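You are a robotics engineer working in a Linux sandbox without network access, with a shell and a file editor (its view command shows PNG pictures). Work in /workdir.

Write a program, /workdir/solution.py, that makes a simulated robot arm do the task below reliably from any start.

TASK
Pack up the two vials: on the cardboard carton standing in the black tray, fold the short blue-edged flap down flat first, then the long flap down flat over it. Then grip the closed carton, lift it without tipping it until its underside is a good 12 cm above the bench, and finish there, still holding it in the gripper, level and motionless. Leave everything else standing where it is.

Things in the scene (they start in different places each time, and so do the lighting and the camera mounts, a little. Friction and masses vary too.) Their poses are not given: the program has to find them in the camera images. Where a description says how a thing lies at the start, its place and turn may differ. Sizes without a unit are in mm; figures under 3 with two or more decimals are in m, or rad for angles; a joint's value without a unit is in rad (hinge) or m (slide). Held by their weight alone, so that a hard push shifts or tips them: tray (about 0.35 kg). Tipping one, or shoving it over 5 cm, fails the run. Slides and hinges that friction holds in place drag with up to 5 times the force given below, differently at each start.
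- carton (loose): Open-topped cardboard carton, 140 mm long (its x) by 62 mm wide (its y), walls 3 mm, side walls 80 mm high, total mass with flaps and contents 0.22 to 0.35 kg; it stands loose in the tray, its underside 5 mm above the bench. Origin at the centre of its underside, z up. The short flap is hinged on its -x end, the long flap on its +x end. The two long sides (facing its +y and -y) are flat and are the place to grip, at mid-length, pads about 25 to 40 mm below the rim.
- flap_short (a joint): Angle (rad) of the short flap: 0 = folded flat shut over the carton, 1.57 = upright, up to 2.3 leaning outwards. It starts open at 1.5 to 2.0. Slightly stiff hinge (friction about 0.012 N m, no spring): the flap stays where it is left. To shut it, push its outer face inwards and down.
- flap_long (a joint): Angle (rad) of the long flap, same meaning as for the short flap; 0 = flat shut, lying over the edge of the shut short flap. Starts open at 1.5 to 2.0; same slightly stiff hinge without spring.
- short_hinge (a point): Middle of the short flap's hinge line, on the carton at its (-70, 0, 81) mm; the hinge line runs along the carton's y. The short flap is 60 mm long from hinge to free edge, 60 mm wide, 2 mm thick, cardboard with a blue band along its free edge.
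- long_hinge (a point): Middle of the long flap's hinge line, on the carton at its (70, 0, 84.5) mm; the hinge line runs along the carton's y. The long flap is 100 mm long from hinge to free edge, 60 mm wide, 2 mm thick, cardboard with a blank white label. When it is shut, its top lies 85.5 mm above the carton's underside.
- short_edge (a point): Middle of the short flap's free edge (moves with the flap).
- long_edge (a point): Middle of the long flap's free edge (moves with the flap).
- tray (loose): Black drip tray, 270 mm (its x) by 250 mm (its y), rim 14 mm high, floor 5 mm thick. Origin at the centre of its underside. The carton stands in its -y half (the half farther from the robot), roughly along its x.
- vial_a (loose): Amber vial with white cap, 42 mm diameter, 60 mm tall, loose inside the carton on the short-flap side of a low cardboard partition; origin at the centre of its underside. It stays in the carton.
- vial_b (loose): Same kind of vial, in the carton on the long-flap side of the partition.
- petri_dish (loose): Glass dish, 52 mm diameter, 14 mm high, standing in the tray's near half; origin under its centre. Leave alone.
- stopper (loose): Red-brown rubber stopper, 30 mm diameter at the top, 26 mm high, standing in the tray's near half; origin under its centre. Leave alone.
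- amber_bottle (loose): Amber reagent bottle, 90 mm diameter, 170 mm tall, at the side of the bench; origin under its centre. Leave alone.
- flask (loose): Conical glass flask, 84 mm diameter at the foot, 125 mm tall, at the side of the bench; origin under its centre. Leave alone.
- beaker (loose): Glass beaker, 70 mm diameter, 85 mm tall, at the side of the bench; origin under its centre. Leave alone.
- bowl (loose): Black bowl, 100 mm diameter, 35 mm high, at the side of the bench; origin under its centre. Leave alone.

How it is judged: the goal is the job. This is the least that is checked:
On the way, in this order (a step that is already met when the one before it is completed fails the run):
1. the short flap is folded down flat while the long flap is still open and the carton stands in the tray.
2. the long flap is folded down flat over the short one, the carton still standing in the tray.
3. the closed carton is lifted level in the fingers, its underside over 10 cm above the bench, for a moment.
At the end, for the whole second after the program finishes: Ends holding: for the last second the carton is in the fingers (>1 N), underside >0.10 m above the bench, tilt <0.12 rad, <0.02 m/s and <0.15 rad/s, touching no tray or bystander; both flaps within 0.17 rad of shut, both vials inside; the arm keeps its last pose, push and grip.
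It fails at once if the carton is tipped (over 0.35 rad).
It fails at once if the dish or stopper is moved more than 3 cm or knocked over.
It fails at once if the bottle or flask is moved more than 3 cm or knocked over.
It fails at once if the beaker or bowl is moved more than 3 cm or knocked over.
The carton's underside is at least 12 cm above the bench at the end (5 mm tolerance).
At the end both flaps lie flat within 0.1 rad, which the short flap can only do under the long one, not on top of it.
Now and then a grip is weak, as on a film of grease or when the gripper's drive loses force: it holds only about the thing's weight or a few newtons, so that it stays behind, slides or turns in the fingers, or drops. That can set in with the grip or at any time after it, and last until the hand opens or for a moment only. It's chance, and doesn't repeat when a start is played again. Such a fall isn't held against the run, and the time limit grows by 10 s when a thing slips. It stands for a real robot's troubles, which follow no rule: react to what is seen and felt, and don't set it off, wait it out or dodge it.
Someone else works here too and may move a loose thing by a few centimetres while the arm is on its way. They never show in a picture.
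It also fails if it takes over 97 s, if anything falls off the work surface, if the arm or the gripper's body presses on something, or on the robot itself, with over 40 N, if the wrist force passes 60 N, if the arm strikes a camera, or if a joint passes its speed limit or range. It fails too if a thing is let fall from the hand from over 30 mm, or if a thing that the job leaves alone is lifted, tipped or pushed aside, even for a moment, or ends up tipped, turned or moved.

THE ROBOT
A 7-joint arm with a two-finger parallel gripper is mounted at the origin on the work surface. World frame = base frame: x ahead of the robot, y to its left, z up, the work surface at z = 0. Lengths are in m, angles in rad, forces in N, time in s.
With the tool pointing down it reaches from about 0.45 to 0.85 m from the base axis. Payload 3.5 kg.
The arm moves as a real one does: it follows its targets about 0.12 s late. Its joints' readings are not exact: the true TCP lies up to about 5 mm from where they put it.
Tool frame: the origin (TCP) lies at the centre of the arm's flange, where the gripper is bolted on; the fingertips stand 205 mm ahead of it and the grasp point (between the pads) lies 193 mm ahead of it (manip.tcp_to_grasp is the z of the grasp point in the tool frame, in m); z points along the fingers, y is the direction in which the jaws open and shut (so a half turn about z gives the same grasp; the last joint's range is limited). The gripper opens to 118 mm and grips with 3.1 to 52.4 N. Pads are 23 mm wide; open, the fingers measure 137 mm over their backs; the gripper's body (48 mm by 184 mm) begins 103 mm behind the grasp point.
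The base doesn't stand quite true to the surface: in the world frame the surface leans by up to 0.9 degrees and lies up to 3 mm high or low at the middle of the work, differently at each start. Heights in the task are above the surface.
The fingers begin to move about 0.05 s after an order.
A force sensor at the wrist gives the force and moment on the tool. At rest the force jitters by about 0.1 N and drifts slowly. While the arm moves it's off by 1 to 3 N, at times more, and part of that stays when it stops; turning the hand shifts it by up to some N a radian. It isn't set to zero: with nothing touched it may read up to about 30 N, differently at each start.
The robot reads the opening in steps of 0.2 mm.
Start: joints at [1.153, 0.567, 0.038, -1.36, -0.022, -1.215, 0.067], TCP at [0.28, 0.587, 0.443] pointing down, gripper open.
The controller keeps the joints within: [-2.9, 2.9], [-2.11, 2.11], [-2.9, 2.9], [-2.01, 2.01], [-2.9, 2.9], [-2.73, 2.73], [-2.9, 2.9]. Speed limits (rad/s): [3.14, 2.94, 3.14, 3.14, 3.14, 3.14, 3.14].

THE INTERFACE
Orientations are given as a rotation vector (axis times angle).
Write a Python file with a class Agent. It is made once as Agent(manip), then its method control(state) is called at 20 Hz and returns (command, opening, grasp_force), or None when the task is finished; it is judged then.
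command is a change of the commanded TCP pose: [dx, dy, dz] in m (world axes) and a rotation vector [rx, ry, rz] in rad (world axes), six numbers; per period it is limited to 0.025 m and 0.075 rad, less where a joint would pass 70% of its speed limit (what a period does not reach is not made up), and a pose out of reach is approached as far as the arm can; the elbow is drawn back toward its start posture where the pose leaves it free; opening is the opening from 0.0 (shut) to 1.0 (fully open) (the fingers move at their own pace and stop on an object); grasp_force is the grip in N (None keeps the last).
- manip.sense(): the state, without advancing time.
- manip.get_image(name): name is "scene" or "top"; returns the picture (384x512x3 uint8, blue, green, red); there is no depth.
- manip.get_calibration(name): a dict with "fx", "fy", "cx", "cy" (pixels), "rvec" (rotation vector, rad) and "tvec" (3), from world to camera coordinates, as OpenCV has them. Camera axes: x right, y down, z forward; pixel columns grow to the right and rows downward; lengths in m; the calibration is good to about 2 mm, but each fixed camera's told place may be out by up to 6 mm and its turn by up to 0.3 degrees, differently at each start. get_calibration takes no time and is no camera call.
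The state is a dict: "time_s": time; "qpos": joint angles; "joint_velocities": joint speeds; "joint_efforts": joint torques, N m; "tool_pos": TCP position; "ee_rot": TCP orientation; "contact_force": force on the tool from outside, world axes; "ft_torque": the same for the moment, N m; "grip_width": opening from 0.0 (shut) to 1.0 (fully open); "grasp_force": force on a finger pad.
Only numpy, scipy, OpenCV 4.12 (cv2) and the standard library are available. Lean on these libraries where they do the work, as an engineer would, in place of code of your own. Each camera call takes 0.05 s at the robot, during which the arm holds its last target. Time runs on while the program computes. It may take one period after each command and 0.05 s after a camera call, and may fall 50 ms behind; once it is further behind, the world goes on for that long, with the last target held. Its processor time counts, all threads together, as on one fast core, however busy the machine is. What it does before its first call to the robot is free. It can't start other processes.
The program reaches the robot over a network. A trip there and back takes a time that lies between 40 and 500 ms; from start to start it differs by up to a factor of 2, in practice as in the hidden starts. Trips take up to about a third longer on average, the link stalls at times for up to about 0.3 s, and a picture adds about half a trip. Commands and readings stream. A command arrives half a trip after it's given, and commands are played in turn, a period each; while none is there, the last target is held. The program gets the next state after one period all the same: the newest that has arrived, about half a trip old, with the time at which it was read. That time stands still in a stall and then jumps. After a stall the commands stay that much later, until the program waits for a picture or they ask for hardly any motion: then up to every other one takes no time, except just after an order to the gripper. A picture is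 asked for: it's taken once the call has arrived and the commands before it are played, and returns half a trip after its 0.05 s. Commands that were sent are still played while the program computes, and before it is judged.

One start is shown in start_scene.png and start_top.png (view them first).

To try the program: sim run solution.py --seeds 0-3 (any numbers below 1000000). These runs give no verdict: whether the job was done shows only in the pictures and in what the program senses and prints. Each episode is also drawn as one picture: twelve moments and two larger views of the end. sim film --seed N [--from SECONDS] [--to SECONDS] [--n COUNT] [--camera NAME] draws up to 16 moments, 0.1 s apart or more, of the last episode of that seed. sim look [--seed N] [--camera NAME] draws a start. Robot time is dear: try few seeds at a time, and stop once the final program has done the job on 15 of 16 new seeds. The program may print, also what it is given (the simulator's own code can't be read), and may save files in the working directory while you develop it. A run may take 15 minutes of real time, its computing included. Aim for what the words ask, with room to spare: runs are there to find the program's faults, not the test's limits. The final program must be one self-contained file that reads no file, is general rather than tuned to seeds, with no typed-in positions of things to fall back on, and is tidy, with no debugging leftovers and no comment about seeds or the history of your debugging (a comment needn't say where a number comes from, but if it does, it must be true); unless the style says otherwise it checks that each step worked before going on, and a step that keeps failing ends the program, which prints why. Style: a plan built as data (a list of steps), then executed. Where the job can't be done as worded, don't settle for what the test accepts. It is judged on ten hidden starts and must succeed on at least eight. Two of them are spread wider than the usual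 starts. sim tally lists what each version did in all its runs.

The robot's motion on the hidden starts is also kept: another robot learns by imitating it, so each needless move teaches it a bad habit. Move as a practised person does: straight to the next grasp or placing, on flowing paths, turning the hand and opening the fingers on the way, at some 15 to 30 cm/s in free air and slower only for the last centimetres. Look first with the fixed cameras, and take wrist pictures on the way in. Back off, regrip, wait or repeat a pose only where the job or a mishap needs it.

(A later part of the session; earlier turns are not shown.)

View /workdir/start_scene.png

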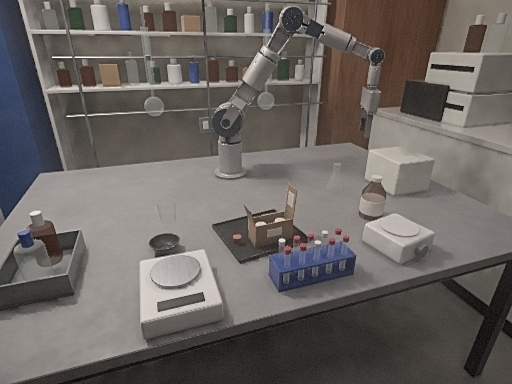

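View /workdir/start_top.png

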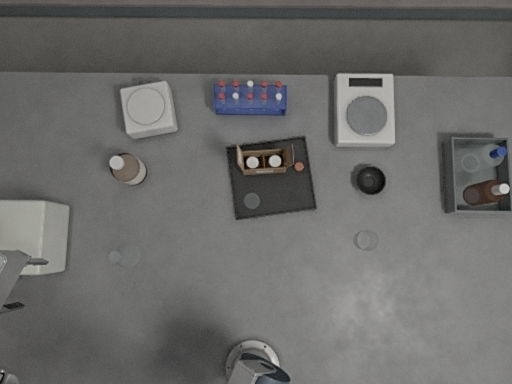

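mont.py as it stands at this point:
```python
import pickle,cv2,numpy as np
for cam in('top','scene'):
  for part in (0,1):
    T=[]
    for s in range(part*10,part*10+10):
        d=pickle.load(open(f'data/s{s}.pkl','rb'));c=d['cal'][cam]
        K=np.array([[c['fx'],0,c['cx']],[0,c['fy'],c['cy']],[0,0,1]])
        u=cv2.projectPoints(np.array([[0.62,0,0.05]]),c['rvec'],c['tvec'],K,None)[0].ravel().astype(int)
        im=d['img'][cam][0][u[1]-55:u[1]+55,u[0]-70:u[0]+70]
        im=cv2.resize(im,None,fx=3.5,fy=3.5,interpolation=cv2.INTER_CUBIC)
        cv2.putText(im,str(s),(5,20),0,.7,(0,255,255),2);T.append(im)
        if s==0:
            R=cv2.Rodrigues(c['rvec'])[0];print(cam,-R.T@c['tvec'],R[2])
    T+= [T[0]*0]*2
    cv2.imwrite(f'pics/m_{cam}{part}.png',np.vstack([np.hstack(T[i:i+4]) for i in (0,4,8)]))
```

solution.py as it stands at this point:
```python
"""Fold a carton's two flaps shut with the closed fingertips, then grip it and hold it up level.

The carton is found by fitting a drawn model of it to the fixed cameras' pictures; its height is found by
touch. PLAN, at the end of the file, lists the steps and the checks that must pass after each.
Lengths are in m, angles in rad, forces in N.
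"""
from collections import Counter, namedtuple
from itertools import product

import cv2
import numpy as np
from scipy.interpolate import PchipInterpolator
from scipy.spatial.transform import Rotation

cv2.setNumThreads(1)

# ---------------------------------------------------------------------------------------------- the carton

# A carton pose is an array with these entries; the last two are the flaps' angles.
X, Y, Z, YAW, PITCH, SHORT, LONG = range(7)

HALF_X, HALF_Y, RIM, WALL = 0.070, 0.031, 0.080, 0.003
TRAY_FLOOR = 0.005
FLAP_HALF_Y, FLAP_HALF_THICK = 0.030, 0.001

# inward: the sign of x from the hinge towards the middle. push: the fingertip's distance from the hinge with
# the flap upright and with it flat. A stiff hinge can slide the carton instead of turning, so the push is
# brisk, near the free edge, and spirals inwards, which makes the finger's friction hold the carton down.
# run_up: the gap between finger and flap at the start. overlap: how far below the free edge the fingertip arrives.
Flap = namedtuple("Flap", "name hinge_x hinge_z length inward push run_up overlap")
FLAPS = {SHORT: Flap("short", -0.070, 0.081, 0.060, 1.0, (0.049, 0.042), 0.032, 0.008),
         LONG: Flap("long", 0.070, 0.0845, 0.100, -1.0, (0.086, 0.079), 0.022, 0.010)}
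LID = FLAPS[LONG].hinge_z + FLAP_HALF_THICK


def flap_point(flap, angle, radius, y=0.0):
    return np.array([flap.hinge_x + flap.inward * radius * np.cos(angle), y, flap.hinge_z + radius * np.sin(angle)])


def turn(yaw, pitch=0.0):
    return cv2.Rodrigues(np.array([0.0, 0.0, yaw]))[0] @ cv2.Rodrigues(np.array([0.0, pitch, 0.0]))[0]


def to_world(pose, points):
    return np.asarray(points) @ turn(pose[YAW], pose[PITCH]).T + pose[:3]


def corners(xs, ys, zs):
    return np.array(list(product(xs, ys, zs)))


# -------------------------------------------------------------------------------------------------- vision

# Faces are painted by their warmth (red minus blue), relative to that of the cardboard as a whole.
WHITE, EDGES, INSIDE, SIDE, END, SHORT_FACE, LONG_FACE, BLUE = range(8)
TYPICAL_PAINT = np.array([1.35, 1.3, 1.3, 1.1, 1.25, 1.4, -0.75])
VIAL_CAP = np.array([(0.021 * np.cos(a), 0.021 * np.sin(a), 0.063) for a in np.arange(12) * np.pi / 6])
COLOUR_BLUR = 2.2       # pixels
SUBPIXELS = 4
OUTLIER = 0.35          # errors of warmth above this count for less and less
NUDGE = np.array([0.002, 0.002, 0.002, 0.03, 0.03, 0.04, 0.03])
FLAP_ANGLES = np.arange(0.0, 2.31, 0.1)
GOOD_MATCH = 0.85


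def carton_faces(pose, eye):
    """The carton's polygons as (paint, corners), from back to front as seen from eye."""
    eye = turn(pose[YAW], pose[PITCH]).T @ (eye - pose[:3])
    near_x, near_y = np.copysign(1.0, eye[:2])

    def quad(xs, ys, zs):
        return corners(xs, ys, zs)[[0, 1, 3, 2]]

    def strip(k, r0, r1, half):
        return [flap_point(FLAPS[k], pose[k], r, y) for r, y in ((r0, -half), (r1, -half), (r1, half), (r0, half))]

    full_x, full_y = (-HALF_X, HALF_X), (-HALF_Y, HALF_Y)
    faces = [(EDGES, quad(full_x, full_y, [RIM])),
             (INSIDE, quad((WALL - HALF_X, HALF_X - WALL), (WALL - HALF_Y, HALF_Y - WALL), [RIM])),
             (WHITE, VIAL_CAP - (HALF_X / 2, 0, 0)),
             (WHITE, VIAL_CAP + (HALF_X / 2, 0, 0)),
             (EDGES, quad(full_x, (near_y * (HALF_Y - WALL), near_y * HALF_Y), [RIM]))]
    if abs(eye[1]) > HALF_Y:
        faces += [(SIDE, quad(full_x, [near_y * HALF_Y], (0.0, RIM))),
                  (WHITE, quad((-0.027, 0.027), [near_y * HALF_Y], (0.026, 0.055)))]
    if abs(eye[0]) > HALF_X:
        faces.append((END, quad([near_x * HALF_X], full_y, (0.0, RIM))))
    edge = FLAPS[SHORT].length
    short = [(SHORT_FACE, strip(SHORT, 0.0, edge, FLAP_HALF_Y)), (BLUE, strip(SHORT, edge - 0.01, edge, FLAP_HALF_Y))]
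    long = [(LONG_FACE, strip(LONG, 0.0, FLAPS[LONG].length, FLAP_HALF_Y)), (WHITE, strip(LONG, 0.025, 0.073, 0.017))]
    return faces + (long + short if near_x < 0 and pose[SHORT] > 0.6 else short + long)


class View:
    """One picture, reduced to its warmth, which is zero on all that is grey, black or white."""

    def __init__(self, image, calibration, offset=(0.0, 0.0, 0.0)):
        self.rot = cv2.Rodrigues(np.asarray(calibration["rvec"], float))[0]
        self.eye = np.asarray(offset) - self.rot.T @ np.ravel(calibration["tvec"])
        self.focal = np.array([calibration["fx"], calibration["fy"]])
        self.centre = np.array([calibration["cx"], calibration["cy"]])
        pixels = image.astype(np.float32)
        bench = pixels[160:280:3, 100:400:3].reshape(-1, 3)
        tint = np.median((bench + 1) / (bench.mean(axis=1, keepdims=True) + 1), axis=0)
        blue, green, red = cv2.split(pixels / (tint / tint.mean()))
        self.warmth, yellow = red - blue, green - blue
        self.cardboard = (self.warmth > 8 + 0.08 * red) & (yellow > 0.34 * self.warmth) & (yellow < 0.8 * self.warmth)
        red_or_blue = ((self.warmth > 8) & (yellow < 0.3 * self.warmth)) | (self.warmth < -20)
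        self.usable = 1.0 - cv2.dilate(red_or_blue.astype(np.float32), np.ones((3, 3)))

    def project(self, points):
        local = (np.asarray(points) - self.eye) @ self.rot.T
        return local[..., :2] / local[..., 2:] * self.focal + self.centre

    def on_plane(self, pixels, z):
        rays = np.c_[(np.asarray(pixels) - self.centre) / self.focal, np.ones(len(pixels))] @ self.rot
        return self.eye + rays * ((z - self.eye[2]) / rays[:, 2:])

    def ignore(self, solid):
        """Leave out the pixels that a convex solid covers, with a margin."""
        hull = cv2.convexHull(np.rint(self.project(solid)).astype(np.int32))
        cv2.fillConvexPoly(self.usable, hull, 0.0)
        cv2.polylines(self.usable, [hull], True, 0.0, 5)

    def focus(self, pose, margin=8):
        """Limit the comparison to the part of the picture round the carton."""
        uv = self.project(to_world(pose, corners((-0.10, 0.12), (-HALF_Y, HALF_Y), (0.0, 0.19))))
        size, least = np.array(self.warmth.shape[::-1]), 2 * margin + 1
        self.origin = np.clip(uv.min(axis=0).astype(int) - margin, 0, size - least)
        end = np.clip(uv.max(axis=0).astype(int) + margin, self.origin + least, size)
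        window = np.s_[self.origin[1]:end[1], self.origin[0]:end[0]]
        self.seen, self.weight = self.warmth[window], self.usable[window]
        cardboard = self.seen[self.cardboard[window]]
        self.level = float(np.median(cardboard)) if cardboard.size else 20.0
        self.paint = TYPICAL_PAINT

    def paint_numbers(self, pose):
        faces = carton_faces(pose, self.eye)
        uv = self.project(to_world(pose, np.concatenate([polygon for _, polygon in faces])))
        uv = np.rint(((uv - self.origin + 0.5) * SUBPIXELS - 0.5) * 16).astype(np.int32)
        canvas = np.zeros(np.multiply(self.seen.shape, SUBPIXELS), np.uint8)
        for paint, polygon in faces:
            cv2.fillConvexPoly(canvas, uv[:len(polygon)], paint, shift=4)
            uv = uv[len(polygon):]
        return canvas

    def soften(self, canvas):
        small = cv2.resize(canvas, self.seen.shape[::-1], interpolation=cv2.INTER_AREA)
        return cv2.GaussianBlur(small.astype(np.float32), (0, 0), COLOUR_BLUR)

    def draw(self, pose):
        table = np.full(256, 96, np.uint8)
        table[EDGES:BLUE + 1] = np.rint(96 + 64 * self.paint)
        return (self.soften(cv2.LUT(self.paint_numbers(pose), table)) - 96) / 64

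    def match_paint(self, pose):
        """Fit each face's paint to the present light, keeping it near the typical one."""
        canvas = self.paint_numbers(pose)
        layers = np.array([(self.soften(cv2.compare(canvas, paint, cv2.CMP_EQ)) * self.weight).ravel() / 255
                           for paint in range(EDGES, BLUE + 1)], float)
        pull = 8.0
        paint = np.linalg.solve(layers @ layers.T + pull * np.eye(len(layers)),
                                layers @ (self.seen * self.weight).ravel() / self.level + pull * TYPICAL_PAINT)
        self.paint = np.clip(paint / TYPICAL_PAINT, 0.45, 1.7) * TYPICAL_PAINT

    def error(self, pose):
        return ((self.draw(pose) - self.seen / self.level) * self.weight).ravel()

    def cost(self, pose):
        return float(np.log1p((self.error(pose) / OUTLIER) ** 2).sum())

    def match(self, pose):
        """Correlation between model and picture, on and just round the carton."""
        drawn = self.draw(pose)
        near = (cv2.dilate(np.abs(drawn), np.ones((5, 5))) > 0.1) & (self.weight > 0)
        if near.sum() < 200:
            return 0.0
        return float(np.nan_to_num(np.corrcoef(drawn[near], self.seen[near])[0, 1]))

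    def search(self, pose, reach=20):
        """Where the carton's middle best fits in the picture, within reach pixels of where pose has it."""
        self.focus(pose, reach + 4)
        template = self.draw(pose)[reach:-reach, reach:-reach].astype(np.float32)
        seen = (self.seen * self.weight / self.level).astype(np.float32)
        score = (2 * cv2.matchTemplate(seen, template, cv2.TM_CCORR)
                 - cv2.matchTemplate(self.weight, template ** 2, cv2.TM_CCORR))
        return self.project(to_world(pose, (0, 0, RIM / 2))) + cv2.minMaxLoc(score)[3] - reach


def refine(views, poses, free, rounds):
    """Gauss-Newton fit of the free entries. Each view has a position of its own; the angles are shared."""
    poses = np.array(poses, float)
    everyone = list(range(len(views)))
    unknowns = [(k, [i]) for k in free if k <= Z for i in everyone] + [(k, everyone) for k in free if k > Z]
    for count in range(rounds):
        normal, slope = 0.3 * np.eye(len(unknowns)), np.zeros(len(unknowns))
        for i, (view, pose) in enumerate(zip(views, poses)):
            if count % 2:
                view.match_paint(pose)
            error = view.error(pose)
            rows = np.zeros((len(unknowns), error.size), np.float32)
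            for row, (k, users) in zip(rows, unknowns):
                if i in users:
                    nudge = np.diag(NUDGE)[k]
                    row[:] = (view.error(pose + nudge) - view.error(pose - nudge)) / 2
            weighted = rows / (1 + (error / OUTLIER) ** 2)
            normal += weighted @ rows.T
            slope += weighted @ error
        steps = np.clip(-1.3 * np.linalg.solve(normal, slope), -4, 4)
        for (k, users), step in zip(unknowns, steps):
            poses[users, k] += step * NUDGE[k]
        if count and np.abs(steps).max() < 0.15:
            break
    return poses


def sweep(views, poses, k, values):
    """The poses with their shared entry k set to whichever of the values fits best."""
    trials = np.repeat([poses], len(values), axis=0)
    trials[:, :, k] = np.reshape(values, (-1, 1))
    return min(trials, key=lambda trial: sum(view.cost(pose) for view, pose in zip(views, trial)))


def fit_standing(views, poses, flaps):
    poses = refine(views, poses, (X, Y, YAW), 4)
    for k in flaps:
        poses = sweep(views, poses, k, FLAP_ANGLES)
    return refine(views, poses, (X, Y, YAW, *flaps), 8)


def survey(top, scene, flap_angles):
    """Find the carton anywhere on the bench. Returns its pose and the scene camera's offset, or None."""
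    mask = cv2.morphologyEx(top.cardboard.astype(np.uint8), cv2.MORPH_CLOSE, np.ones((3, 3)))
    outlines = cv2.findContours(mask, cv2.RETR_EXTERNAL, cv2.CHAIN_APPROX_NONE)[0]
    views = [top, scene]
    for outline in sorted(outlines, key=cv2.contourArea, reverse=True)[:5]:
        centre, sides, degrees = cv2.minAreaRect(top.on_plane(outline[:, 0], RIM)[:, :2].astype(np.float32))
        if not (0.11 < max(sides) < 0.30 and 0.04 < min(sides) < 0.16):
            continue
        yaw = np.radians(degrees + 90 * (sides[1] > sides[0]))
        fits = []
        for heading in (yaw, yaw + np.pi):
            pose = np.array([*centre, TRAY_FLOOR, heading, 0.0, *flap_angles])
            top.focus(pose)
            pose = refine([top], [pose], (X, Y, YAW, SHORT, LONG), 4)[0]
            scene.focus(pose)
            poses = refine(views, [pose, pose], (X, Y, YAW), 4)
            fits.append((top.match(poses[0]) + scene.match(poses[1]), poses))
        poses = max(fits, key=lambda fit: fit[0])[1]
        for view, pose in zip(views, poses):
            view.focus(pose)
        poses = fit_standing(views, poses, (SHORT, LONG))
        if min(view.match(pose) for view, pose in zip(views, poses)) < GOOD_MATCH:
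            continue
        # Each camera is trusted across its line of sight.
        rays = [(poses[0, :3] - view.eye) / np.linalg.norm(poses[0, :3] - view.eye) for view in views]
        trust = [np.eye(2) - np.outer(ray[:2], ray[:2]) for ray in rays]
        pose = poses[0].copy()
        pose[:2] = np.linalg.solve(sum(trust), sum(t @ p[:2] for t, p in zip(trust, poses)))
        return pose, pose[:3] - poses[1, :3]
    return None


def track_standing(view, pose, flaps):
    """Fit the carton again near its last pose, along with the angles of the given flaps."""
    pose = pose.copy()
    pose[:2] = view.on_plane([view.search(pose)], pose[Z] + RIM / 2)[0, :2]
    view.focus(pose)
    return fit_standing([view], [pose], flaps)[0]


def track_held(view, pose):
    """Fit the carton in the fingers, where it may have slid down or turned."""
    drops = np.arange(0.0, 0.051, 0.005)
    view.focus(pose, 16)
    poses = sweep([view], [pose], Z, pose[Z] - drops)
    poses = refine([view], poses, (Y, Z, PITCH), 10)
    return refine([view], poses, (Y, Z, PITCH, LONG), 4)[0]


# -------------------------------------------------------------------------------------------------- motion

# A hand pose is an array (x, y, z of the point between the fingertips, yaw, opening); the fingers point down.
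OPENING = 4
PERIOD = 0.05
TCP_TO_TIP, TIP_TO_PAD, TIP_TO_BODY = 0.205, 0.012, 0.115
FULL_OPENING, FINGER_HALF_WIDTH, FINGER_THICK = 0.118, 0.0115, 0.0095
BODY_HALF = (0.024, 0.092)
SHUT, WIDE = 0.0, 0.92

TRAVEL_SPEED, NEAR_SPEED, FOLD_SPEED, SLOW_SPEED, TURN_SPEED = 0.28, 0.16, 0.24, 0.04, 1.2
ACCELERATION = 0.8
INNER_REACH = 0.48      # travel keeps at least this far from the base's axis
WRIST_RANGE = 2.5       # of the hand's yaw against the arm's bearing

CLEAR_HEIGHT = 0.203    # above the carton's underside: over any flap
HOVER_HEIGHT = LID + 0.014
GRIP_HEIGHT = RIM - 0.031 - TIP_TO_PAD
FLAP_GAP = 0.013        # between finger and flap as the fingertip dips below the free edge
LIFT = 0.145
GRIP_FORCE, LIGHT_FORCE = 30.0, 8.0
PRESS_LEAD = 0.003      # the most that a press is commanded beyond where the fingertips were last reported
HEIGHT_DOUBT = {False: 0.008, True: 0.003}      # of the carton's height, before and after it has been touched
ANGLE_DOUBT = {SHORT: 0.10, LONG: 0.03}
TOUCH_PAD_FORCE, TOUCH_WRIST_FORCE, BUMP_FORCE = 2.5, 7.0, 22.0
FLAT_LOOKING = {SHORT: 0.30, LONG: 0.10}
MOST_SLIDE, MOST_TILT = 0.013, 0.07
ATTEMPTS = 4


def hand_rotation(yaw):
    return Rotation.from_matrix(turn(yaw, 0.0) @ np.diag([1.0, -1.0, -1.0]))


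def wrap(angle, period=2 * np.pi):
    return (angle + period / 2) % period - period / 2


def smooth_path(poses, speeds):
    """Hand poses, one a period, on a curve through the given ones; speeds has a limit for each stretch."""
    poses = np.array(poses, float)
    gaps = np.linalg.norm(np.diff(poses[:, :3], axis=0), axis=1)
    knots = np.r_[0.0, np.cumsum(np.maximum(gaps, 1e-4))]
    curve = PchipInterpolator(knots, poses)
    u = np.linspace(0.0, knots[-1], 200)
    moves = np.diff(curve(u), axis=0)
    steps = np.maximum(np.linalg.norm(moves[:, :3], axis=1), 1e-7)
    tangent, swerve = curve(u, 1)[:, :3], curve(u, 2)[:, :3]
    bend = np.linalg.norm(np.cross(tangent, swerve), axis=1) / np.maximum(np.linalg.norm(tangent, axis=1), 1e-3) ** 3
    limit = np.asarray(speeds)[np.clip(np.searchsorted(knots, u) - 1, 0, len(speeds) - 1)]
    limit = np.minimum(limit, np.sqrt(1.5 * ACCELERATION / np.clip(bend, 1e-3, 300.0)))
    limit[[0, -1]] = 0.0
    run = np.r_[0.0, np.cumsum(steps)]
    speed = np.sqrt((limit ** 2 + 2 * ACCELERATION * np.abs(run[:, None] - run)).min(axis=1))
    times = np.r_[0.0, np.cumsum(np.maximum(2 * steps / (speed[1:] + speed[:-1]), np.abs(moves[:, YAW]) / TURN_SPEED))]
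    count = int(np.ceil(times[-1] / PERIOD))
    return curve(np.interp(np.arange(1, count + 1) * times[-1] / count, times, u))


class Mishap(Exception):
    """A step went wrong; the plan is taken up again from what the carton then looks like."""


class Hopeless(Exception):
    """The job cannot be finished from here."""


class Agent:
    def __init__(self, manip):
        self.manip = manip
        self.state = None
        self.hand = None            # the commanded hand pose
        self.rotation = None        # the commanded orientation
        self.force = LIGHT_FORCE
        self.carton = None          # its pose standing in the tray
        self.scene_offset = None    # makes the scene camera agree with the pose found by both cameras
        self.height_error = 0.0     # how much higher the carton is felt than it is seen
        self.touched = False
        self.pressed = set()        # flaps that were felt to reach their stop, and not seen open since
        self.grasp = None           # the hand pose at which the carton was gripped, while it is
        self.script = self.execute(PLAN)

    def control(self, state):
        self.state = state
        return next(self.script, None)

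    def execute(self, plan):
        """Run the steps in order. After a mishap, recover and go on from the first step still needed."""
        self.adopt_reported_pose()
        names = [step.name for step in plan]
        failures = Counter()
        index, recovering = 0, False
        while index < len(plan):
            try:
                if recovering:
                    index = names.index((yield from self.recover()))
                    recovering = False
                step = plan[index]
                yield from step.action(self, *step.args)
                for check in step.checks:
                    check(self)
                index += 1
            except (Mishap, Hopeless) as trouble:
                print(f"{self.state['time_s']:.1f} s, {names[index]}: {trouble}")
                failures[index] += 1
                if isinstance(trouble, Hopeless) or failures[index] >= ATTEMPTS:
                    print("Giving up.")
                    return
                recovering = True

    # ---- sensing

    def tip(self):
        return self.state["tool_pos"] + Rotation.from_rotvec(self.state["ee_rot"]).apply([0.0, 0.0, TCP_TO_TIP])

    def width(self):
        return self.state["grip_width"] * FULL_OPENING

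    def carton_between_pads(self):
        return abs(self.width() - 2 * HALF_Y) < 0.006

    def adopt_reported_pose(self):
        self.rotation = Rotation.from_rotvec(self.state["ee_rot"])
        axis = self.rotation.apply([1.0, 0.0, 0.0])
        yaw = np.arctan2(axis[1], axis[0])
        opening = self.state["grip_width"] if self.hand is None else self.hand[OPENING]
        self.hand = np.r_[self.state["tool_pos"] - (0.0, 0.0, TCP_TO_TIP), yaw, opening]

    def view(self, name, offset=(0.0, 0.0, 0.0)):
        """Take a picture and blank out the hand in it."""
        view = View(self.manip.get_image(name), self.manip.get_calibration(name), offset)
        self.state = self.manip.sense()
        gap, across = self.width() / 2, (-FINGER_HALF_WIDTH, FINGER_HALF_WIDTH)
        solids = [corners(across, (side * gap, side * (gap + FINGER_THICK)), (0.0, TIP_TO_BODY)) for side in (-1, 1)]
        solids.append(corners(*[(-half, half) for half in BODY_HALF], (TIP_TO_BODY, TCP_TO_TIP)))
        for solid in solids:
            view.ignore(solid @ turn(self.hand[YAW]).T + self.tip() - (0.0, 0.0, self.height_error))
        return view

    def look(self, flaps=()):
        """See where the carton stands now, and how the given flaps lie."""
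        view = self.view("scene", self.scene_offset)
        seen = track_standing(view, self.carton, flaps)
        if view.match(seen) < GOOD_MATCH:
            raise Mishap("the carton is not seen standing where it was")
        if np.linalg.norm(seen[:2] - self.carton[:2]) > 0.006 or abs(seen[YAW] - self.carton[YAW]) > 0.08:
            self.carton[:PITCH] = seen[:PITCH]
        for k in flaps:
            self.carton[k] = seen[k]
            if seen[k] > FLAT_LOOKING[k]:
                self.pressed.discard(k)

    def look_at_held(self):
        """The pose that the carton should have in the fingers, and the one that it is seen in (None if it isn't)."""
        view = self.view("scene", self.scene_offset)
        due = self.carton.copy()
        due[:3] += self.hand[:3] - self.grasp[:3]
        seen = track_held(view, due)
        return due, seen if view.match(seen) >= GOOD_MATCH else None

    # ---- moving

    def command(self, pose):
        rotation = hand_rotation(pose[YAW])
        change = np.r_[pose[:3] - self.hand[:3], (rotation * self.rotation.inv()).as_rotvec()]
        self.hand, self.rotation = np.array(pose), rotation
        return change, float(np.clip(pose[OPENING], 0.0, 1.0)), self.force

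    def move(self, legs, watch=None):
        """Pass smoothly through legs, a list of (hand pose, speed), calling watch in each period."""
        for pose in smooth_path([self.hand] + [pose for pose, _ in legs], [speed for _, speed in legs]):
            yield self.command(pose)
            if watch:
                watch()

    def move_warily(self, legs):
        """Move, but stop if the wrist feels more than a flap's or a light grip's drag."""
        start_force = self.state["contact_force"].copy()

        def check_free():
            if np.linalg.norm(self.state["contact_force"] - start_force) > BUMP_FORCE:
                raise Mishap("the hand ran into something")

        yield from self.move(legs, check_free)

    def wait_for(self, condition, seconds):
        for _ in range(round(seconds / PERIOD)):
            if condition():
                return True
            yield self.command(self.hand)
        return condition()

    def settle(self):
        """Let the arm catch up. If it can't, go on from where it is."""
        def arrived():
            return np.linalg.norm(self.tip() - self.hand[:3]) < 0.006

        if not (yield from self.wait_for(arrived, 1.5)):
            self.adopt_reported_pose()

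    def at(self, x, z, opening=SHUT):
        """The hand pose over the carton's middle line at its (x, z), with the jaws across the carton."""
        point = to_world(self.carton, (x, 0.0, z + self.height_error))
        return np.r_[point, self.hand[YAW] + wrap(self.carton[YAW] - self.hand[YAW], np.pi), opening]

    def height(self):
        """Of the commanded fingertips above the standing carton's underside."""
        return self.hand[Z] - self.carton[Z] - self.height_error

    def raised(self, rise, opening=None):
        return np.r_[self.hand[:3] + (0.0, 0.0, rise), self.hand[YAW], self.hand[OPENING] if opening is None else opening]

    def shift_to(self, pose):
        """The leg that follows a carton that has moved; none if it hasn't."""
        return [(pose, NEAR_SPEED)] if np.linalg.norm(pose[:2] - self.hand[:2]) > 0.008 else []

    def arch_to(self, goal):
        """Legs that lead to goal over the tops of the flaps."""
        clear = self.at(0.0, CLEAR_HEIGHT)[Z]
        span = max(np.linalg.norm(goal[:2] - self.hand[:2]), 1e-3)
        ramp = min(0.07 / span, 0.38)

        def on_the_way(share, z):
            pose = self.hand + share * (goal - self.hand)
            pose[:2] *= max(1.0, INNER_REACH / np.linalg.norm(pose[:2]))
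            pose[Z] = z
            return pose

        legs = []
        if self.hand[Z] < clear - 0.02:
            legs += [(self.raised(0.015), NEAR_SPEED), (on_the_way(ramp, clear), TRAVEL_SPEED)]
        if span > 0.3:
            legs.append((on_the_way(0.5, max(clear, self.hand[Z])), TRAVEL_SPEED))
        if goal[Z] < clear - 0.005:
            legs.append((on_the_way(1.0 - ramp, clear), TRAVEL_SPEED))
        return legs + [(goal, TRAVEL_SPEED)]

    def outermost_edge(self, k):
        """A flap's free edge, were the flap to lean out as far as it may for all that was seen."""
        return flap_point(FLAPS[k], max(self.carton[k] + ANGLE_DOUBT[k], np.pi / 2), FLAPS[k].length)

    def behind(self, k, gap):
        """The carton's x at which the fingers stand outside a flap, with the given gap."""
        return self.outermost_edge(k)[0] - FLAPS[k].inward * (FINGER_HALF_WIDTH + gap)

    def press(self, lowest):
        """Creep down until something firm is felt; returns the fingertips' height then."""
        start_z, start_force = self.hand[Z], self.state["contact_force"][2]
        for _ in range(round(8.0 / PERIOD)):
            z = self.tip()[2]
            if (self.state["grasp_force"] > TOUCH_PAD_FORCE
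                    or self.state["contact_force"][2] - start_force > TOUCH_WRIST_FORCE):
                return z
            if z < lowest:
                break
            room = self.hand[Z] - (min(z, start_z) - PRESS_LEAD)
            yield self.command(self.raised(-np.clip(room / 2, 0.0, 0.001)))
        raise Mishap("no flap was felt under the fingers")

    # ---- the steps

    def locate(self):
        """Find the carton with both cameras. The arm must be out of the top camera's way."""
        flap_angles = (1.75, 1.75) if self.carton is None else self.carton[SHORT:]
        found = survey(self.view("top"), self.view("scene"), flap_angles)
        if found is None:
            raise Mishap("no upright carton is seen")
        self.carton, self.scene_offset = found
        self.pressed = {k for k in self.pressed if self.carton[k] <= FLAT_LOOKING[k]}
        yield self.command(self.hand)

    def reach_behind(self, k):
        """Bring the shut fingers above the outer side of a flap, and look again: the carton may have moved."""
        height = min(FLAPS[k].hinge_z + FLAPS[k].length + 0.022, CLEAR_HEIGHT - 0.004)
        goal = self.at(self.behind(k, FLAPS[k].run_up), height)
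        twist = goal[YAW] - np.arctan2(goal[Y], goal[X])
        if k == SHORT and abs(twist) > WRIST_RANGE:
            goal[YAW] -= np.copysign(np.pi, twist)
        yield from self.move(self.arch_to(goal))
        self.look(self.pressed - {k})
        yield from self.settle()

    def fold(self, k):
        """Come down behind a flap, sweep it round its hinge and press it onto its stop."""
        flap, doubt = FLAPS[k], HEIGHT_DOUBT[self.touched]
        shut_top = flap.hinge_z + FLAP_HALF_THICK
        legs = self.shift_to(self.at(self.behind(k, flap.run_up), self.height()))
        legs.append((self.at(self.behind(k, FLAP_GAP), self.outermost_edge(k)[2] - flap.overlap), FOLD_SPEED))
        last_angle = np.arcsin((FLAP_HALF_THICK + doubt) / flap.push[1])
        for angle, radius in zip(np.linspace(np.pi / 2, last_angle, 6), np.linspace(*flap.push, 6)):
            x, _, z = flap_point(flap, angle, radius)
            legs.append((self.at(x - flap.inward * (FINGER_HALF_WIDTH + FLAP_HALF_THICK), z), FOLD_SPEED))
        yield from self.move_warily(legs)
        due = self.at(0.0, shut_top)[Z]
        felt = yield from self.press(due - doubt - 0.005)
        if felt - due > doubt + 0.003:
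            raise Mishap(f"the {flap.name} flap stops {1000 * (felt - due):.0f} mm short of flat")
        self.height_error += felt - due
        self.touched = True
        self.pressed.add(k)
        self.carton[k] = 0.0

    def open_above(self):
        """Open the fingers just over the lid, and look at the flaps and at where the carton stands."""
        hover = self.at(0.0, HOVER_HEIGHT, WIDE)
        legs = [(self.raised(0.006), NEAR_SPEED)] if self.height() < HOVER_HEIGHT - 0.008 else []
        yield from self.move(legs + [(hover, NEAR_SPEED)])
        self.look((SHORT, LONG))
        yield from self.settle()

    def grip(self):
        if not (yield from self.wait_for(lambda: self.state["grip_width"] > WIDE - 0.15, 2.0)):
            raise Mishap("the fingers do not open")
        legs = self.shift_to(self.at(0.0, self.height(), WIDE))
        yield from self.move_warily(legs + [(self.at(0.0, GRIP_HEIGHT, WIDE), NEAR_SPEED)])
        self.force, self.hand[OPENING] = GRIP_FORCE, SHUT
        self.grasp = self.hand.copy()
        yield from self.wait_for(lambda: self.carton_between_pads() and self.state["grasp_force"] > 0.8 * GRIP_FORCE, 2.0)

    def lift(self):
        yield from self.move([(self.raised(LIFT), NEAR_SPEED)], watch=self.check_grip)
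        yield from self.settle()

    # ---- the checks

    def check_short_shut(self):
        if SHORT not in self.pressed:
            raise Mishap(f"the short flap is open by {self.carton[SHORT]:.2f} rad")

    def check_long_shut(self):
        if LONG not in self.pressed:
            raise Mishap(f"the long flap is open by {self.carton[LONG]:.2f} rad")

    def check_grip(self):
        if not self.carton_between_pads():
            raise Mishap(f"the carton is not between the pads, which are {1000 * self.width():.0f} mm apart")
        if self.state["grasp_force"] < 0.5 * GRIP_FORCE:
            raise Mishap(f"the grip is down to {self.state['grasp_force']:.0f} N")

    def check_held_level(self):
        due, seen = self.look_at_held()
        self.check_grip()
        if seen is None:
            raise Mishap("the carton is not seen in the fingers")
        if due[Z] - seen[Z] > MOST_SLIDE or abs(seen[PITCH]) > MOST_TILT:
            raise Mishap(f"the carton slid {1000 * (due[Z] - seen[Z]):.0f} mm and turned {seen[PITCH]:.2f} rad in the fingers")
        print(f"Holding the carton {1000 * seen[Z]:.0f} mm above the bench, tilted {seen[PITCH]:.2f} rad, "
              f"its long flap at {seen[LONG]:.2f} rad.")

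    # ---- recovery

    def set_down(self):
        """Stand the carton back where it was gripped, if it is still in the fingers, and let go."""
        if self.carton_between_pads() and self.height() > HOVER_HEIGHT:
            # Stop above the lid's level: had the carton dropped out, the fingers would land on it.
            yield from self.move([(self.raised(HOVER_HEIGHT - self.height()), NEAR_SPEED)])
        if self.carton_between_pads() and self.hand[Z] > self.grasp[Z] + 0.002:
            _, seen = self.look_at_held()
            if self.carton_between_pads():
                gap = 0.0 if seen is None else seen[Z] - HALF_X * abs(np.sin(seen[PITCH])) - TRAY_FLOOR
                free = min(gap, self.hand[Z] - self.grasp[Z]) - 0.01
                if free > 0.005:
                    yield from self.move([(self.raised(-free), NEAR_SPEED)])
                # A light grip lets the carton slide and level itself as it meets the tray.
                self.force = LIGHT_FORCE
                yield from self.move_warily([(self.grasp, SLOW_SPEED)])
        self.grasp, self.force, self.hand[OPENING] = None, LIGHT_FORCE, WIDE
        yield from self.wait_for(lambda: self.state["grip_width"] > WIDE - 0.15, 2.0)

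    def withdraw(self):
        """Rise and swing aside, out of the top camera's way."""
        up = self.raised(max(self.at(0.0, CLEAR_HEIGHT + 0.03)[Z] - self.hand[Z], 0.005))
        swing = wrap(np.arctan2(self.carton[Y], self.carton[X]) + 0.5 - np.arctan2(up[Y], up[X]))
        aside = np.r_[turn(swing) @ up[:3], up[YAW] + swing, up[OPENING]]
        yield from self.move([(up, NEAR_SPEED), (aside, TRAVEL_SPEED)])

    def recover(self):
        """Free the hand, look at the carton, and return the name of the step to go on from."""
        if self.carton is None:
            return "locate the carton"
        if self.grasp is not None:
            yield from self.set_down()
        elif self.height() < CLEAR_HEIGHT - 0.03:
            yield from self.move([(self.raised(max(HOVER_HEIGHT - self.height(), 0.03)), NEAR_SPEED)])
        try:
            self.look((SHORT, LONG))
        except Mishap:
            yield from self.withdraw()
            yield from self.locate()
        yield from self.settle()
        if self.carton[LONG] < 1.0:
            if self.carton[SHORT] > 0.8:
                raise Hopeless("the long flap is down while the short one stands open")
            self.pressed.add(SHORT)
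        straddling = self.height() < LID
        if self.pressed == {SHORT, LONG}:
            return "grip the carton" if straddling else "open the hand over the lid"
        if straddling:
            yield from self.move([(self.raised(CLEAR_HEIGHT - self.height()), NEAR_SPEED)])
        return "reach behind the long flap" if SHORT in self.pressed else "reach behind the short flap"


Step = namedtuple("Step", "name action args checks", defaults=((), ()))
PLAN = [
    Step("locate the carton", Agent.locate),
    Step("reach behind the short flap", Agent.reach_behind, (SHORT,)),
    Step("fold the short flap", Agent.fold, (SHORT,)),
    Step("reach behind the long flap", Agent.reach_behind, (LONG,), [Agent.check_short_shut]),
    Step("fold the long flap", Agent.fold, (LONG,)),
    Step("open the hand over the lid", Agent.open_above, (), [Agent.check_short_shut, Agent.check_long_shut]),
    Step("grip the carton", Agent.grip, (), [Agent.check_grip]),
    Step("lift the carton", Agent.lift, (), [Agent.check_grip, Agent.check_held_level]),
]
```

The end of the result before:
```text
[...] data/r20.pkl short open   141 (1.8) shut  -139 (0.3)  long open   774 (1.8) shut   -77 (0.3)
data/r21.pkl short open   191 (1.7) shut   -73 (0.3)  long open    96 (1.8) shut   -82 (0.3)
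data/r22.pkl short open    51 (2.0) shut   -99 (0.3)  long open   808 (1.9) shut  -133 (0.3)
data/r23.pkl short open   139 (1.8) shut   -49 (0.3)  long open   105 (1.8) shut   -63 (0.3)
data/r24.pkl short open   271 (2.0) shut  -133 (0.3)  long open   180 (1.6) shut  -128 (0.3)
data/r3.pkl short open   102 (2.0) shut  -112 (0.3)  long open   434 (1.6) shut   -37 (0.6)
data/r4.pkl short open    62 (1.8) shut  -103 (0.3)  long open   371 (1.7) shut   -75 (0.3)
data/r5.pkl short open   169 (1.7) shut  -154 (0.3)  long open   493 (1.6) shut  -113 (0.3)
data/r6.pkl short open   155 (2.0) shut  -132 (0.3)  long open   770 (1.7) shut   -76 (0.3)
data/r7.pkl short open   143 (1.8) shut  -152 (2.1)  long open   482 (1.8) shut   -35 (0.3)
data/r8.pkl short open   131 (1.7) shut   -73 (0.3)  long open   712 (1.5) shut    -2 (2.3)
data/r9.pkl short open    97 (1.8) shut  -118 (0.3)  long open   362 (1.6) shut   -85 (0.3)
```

```bash
cd /workdir; python3 - <<'E'
s=open('solution.py').read()
def rep(a,b):
    global s
    assert s.count(a)==1,a
    s=s.replace(a,b)
rep('''    """The poses with their shared entry k set to whichever of the values fits best."""
    trials = np.repeat([poses], len(values), axis=0)
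    trials[:, :, k] = np.reshape(values, (-1, 1))
    return min(trials, key=lambda trial: sum(view.cost(pose) for view, pose in zip(views, trial)))
''','''    """The poses with their shared entry k set to the best of the values, if that fits clearly better."""
    trials = np.repeat([poses], 1 + len(values), axis=0)
    trials[1:, :, k] = np.reshape(values, (-1, 1))
    costs = [sum(view.cost(pose) for view, pose in zip(views, trial)) for trial in trials]
    costs[0] -= CLEARLY_BETTER
    return trials[np.argmin(costs)]
''')
rep("GOOD_MATCH = 0.85\n","CLEARLY_BETTER = 20.0   # in View.cost\nGOOD_MATCH, POOR_MATCH = 0.85, 0.6\n")
rep('''    def search(self, pose, reach=20):
        """Where the carton's middle best fits in the picture, within reach pixels of where pose has it."""
''','''    def search(self, pose, reach=20):
        """The pose shifted over the bench, by up to reach pixels, to where it fits best."""
''')
rep('''        return self.project(to_world(pose, (0, 0, RIM / 2))) + cv2.minMaxLoc(score)[3] - reach
''','''        middle = to_world(pose, (0, 0, RIM / 2))
        found = pose.copy()
        found[:2] = self.on_plane([self.project(middle) + cv2.minMaxLoc(score)[3] - reach], middle[2])[0, :2]
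        self.focus(found)
        return found
''')
rep('''    pose = pose.copy()
    pose[:2] = view.on_plane([view.search(pose)], pose[Z] + RIM / 2)[0, :2]
    view.focus(pose)
    return fit_standing([view], [pose], flaps)[0]
''','''    return fit_standing([view], [view.search(pose)], flaps)[0]
''')
rep('''            scene.focus(pose)
            poses = refine(views, [pose, pose], (X, Y, YAW), 4)
''','''            poses = refine(views, [pose, scene.search(pose)], (X, Y, YAW), 4)
''')
rep('''        if min(view.match(pose) for view, pose in zip(views, poses)) < GOOD_MATCH:
            continue
''','''        scene_match = scene.match(poses[1])
        if top.match(poses[0]) < GOOD_MATCH or scene_match < POOR_MATCH:
            continue
''')
rep("return pose, pose[:3] - poses[1, :3]","return pose, pose[:3] - poses[1, :3], scene_match")
rep('''    """Find the carton anywhere on the bench. Returns its pose and the scene camera's offset, or None."""''',
'''    """Find the carton on the bench. Returns its pose and the scene camera's offset and match, or None."""''')
rep('''        self.height_error = 0.0 ''','''        self.least_match = None     # asked of the scene camera; less if things stand in its way
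        self.height_error = 0.0 ''')
rep('''        self.carton, self.scene_offset = found
        self.pressed = {k for k in self.pressed if self.carton[k] <= FLAT_LOOKING[k]}
''','''        self.carton, self.scene_offset, scene_match = found
        self.least_match = min(GOOD_MATCH, scene_match - 0.1)
        self.note_flaps(self.carton, (SHORT, LONG))
''')
rep('''        if view.match(seen) < GOOD_MATCH:''','''        if view.match(seen) < self.least_match:''')
rep("seen if view.match(seen) >= GOOD_MATCH else","seen if view.match(seen) >= self.least_match else")
rep('''        for k in flaps:
            self.carton[k] = seen[k]
            if seen[k] > FLAT_LOOKING[k]:
                self.pressed.discard(k)
''','''        self.note_flaps(seen, flaps)

    def note_flaps(self, seen, flaps):
        for k in flaps:
            self.carton[k] = seen[k]
            covered = k == SHORT and seen[LONG] < COVERING
            if seen[k] > FLAT_LOOKING[k] and not covered:
                self.pressed.discard(k)
''')
rep("MOST_SLIDE, MOST_TILT","COVERING = 1.0          # below this angle the long flap is in the short one's way\nMOST_SLIDE, MOST_TILT")
rep("ATTEMPTS = 4","ATTEMPTS = 5")
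rep('''"""Pass smoothly through legs, a list of (hand pose, speed), calling watch in each period."""''','''"""Pass smoothly through legs, a list of (hand pose, speed). watch may stop the move, by returning True."""''')
rep('''            if watch:
                watch()
''','''            if watch and watch():
                return
''')
rep('''        self.look((SHORT, LONG))
        yield from self.settle()

    def grip''','''        self.look((LONG,))
        yield from self.settle()

    def grip''')
rep("and look at the flaps and at","and look at the long flap and at")
rep("(), [Agent.check_short_shut, Agent.check_long_shut])","(), [Agent.check_long_shut])")
rep('''            yield from self.move([(self.raised(HOVER_HEIGHT - self.height()), NEAR_SPEED)])
        if self.carton_between_pads() and self.hand[Z] > self.grasp[Z] + 0.002:
''','''            yield from self.move([(self.raised(HOVER_HEIGHT - self.height()), NEAR_SPEED)],
                                 watch=lambda: not self.carton_between_pads())
        yield from self.settle()
        if self.carton_between_pads() and self.hand[Z] > self.grasp[Z] + 0.002:
''')
rep('''        try:
            self.look((SHORT, LONG))
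''','''        self.touched = False
        try:
            self.look((LONG,) if self.carton[LONG] < COVERING else (SHORT, LONG))
''')
rep('''        if self.carton[LONG] < 1.0:
            if self.carton[SHORT] > 0.8:
                raise Hopeless("the long flap is down while the short one stands open")
            self.pressed.add(SHORT)
''','''        if self.carton[LONG] < COVERING and SHORT not in self.pressed:
            raise Hopeless("the long flap went down before the short one")
''')
rep('''        print(f"Holding the carton {1000 * seen[Z]:.0f} mm above the bench, tilted {seen[PITCH]:.2f} rad, "
              f"its long flap at {seen[LONG]:.2f} rad.")''','''        if seen[LONG] > FLAT_LOOKING[LONG]:
            raise Mishap(f"the long flap has opened by {seen[LONG]:.2f} rad")
        print(f"Holding the shut carton {1000 * seen[Z]:.0f} mm above the bench, tilted {abs(seen[PITCH]):.2f} rad.")''')
open('solution.py','w').write(s)
E
mkdir -p looks; time (for s in $(seq 100 179); do for c in top scene; do sim look --seed $s --camera $c >/dev/null; mv pics/look_$s.png looks/${s}_$c.png; done; done)
cat > tv3.py <<'E'
import pickle,time
from solution import *
np.set_printoptions(precision=3,suppress=True,linewidth=200)
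D=[pickle.load(open(f'data/s{s}.pkl','rb')) for s in range(20)]
cal={c:{k:np.mean([d['cal'][c][k] for d in D],0) for k in D[0]['cal'][c]} for c in('top','scene')}
R=[]
for s in list(range(20))+list(range(100,180)):
    V=[View(D[s]['img'][c][0],D[s]['cal'][c]) if s<20 else View(cv2.imread(f'looks/{s}_{c}.png'),cal[c]) for c in('top','scene')]
    r=survey(*V,(1.75,1.75))
    if r is None: print(s,'NONE');continue
    R.append(np.r_[s,r[0][[0,1,3,5,6]],r[1][:2],r[2]])
R=np.array(R);R[:,3]%=2*np.pi
print(np.percentile(R,[0,5,50,95,100],axis=0));print(R[np.argsort(R[:,-1])[:8]]);print(R[np.argsort(-abs(R[:,3]-1.57))[:5]]);print(R[np.argsort(R[:,1])[[0,1,-2,-1]]]);print(R[np.argsort(R[:,2])[[0,1,-2,-1]]])
E
OMP_NUM_THREADS=1 python3 tv3.py
```

```text
mv: cannot stat 'pics/look_100.png': No such file or directory
mv: cannot stat 'pics/look_100.png': No such file or directory
mv: cannot stat 'pics/look_101.png': No such file or directory
mv: cannot stat 'pics/look_101.png': No such file or directory
mv: cannot stat 'pics/look_102.png': No such file or directory
mv: cannot stat 'pics/look_102.png': No such file or directory
mv: cannot stat 'pics/look_103.png': No such file or directory
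mv: cannot stat 'pics/look_103.png': No such file or directory
mv: cannot stat 'pics/look_104.png': No such file or directory
mv: cannot stat 'pics/look_104.png': No such file or directory
mv: cannot stat 'pics/look_105.png': No such file or directory
mv: cannot stat 'pics/look_105.png': No such file or directory
mv: cannot stat 'pics/look_106.png': No such file or directory
mv: cannot stat 'pics/look_106.png': No such file or directory
mv: cannot stat 'pics/look_107.png': No such file or directory
mv: cannot stat 'pics/look_107.png': No such file or directory
mv: cannot stat 'pics/look_108.png': No such file or directory
mv: cannot stat 'pics/look_108.png': No such file or directory
mv: cannot stat 'pics/look_109.png': No such file or directory
mv: cannot stat 'pics/look_109.png': No such file or directory
mv: cannot stat 'pics/look_110.png': No such file or directory
mv: cannot stat 'pics/look_110.png': No such file or directory
mv: cannot stat 'pics/look_111.png': No such file or directory
mv: cannot stat 'pics/look_111.png': No such file or directory
mv: cannot stat 'pics/look_112.png': No such file or directory
mv: cannot stat 'pics/look_112.png': No such file or directory
mv: cannot stat 'pics/look_113.png': No such file or directory
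mv: cannot stat 'pics/look_113.png': No such file or directory
mv: cannot stat 'pics/look_114.png': No such file or directory
mv: cannot stat 'pics/look_114.png': No such file or directory
mv: cannot stat 'pics/look_115.png': No such file or directory
mv: cannot stat 'pics/look_115.png': No such file or directory
mv: cannot stat 'pics/look_116.png': No such file or directory
mv: cannot stat 'pics/look_116.png': No such file or directory
mv: cannot stat 'pics/look_117.png': No such file or directory
mv: cannot stat 'pics/look_117.png': No such file or directory
mv: cannot stat 'pics/look_118.png': No such file or directory
mv: cannot stat 'pics/look_118.png': No such file or directory
mv: cannot stat 'pics/look_119.png': No such file or directory
mv: cannot stat 'pics/look_119.png': No such file or directory
mv: cannot stat 'pics/look_120.png': No such file or directory
mv: cannot stat 'pics/look_120.png': No such file or directory
mv: cannot stat 'pics/look_121.png': No such file or directory
mv: cannot stat 'pics/look_121.png': No such file or directory
mv: cannot stat 'pics/look_122.png': No such file or directory
mv: cannot stat 'pics/look_122.png': No such file or directory
mv: cannot stat 'pics/look_123.png': No such file or directory
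mv: cannot stat 'pics/look_123.png': No such file or directory
mv: cannot stat 'pics/look_124.png': No such file or directory
mv: cannot stat 'pics/look_124.png': No such file or directory
mv: cannot stat 'pics/look_125.png': No such file or directory
mv: cannot stat 'pics/look_125.png': No such file or directory
mv: cannot stat 'pics/look_126.png': No such file or directory
mv: cannot stat 'pics/look_126.png': No such file or directory
mv: cannot stat 'pics/look_127.png': No such file or directory
mv: cannot stat 'pics/look_127.png': No such file or directory
mv: cannot stat 'pics/look_128.png': No such file or directory
mv: cannot stat 'pics/look_128.png': No such file or directory
mv: cannot stat 'pics/look_129.png': No such file or directory
mv: cannot stat 'pics/look_129.png': No such file or directory
mv: cannot stat 'pics/look_130.png': No such file or directory
mv: cannot stat 'pics/look_130.png': No such file or directory
mv: cannot stat 'pics/look_131.png': No such file or directory
mv: cannot stat 'pics/look_131.png': No such file or directory
mv: cannot stat 'pics/look_132.png': No such file or directory
mv: cannot stat 'pics/look_132.png': No such file or directory
mv: cannot stat 'pics/look_133.png': No such file or directory
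mv: cannot stat 'pics/look_133.png': No such file or directory
mv: cannot stat 'pics/look_134.png': No such file or directory
mv: cannot stat 'pics/look_134.png': No such file or directory
mv: cannot stat 'pics/look_135.png': No such file or directory
mv: cannot stat 'pics/look_135.png': No such file or directory
mv: cannot stat 'pics/look_136.png': No such file or directory
mv: cannot stat 'pics/look_136.png': No such file or directory
mv: cannot stat 'pics/look_137.png': No such file or directory
mv: cannot stat 'pics/look_137.png': No such file or directory
mv: cannot stat 'pics/look_138.png': No such file or directory
mv: cannot stat 'pics/look_138.png': No such file or directory
mv: cannot stat 'pics/look_139.png': No such file or directory
mv: cannot stat 'pics/look_139.png': No such file or directory
mv: cannot stat 'pics/look_140.png': No such file or directory
mv: cannot stat 'pics/look_140.png': No such file or directory
mv: cannot stat 'pics/look_141.png': No such file or directory
mv: cannot stat 'pics/look_141.png': No such file or directory
mv: cannot stat 'pics/look_142.png': No such file or directory
mv: cannot stat 'pics/look_142.png': No such file or directory
mv: cannot stat 'pics/look_143.png': No such file or directory
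mv: cannot stat 'pics/look_143.png': No such file or directory
mv: cannot stat 'pics/look_144.png': No such file or directory
mv: cannot stat 'pics/look_144.png': No such file or directory
mv: cannot stat 'pics/look_145.png': No such file or directory
mv: cannot stat 'pics/look_145.png': No such file or directory
mv: cannot stat 'pics/look_146.png': No such file or directory
mv: cannot stat 'pics/look_146.png': No such file or directory
mv: cannot stat 'pics/look_147.png': No such file or directory
mv: cannot stat 'pics/look_147.png': No such file or directory
mv: cannot stat 'pics/look_148.png': No such file or directory
mv: cannot stat 'pics/look_148.png': No such file or directory
mv: cannot stat 'pics/look_149.png': No such file or directory
mv: cannot stat 'pics/look_149.png': No such file or directory
mv: cannot stat 'pics/look_150.png': No such file or directory
mv: cannot stat 'pics/look_150.png': No such file or directory
mv: cannot stat 'pics/look_151.png': No such file or directory
mv: cannot stat 'pics/look_151.png': No such file or directory
mv: cannot stat 'pics/look_152.png': No such file or directory
mv: cannot stat 'pics/look_152.png': No such file or directory
mv: cannot stat 'pics/look_153.png': No such file or directory
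mv: cannot stat 'pics/look_153.png': No such file or directory
mv: cannot stat 'pics/look_154.png': No such file or directory
mv: cannot stat 'pics/look_154.png': No such file or directory
mv: cannot stat 'pics/look_155.png': No such file or directory
mv: cannot stat 'pics/look_155.png': No such file or directory
mv: cannot stat 'pics/look_156.png': No such file or directory
mv: cannot stat 'pics/look_156.png': No such file or directory
mv: cannot stat 'pics/look_157.png': No such file or directory
mv: cannot stat 'pics/look_157.png': No such file or directory
mv: cannot stat 'pics/look_158.png': No such file or directory
mv: cannot stat 'pics/look_158.png': No such file or directory
mv: cannot stat 'pics/look_159.png': No such file or directory
mv: cannot stat 'pics/look_159.png': No such file or directory
mv: cannot stat 'pics/look_160.png': No such file or directory
mv: cannot stat 'pics/look_160.png': No such file or directory
mv: cannot stat 'pics/look_161.png': No such file or directory
mv: cannot stat 'pics/look_161.png': No such file or directory
mv: cannot stat 'pics/look_162.png': No such file or directory
mv: cannot stat 'pics/look_162.png': No such file or directory
mv: cannot stat 'pics/look_163.png': No such file or directory
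mv: cannot stat 'pics/look_163.png': No such file or directory
mv: cannot stat 'pics/look_164.png': No such file or directory
mv: cannot stat 'pics/look_164.png': No such file or directory
mv: cannot stat 'pics/look_165.png': No such file or directory
mv: cannot stat 'pics/look_165.png': No such file or directory
mv: cannot stat 'pics/look_166.png': No such file or directory
mv: cannot stat 'pics/look_166.png': No such file or directory
mv: cannot stat 'pics/look_167.png': No such file or directory
mv: cannot stat 'pics/look_167.png': No such file or directory
mv: cannot stat 'pics/look_168.png': No such file or directory
mv: cannot stat 'pics/look_168.png': No such file or directory
mv: cannot stat 'pics/look_169.png': No such file or directory
mv: cannot stat 'pics/look_169.png': No such file or directory
mv: cannot stat 'pics/look_170.png': No such file or directory
mv: cannot stat 'pics/look_170.png': No such file or directory
mv: cannot stat 'pics/look_171.png': No such file or directory
mv: cannot stat 'pics/look_171.png': No such file or directory
mv: cannot stat 'pics/look_172.png': No such file or directory
mv: cannot stat 'pics/look_172.png': No such file or directory
mv: cannot stat 'pics/look_173.png': No such file or directory
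mv: cannot stat 'pics/look_173.png': No such file or directory
mv: cannot stat 'pics/look_174.png': No such file or directory
mv: cannot stat 'pics/look_174.png': No such file or directory
mv: cannot stat 'pics/look_175.png': No such file or directory
mv: cannot stat 'pics/look_175.png': No such file or directory
mv: cannot stat 'pics/look_176.png': No such file or directory
mv: cannot stat 'pics/look_176.png': No such file or directory
mv: cannot stat 'pics/look_177.png': No such file or directory
mv: cannot stat 'pics/look_177.png': No such file or directory
mv: cannot stat 'pics/look_178.png': No such file or directory
mv: cannot stat 'pics/look_178.png': No such file or directory
mv: cannot stat 'pics/look_179.png': No such file or directory
mv: cannot stat 'pics/look_179.png': No such file or directory

real	5m58.006s
user	0m5.032s
sys	0m1.362s
[ WARN:0@4.067] global loadsave.cpp:275 findDecoder imread_('looks/100_top.png'): can't open/read file: check file path/integrity
Traceback (most recent call last):
  File "/workdir/tv3.py", line 8, in <module>
    V=[View(D[s]['img'][c][0],D[s]['cal'][c]) if s<20 else View(cv2.imread(f'looks/{s}_{c}.png'),cal[c]) for c in('top','scene')]
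                                                           ~~~~^^^^^^^^^^^^^^^^^^^^^^^^^^^^^^^^^^^^^^^^^
  File "/workdir/solution.py", line 103, in __init__
    pixels = image.astype(np.float32)
             ^^^^^^^^^^^^
AttributeError: 'NoneType' object has no attribute 'astype'
```

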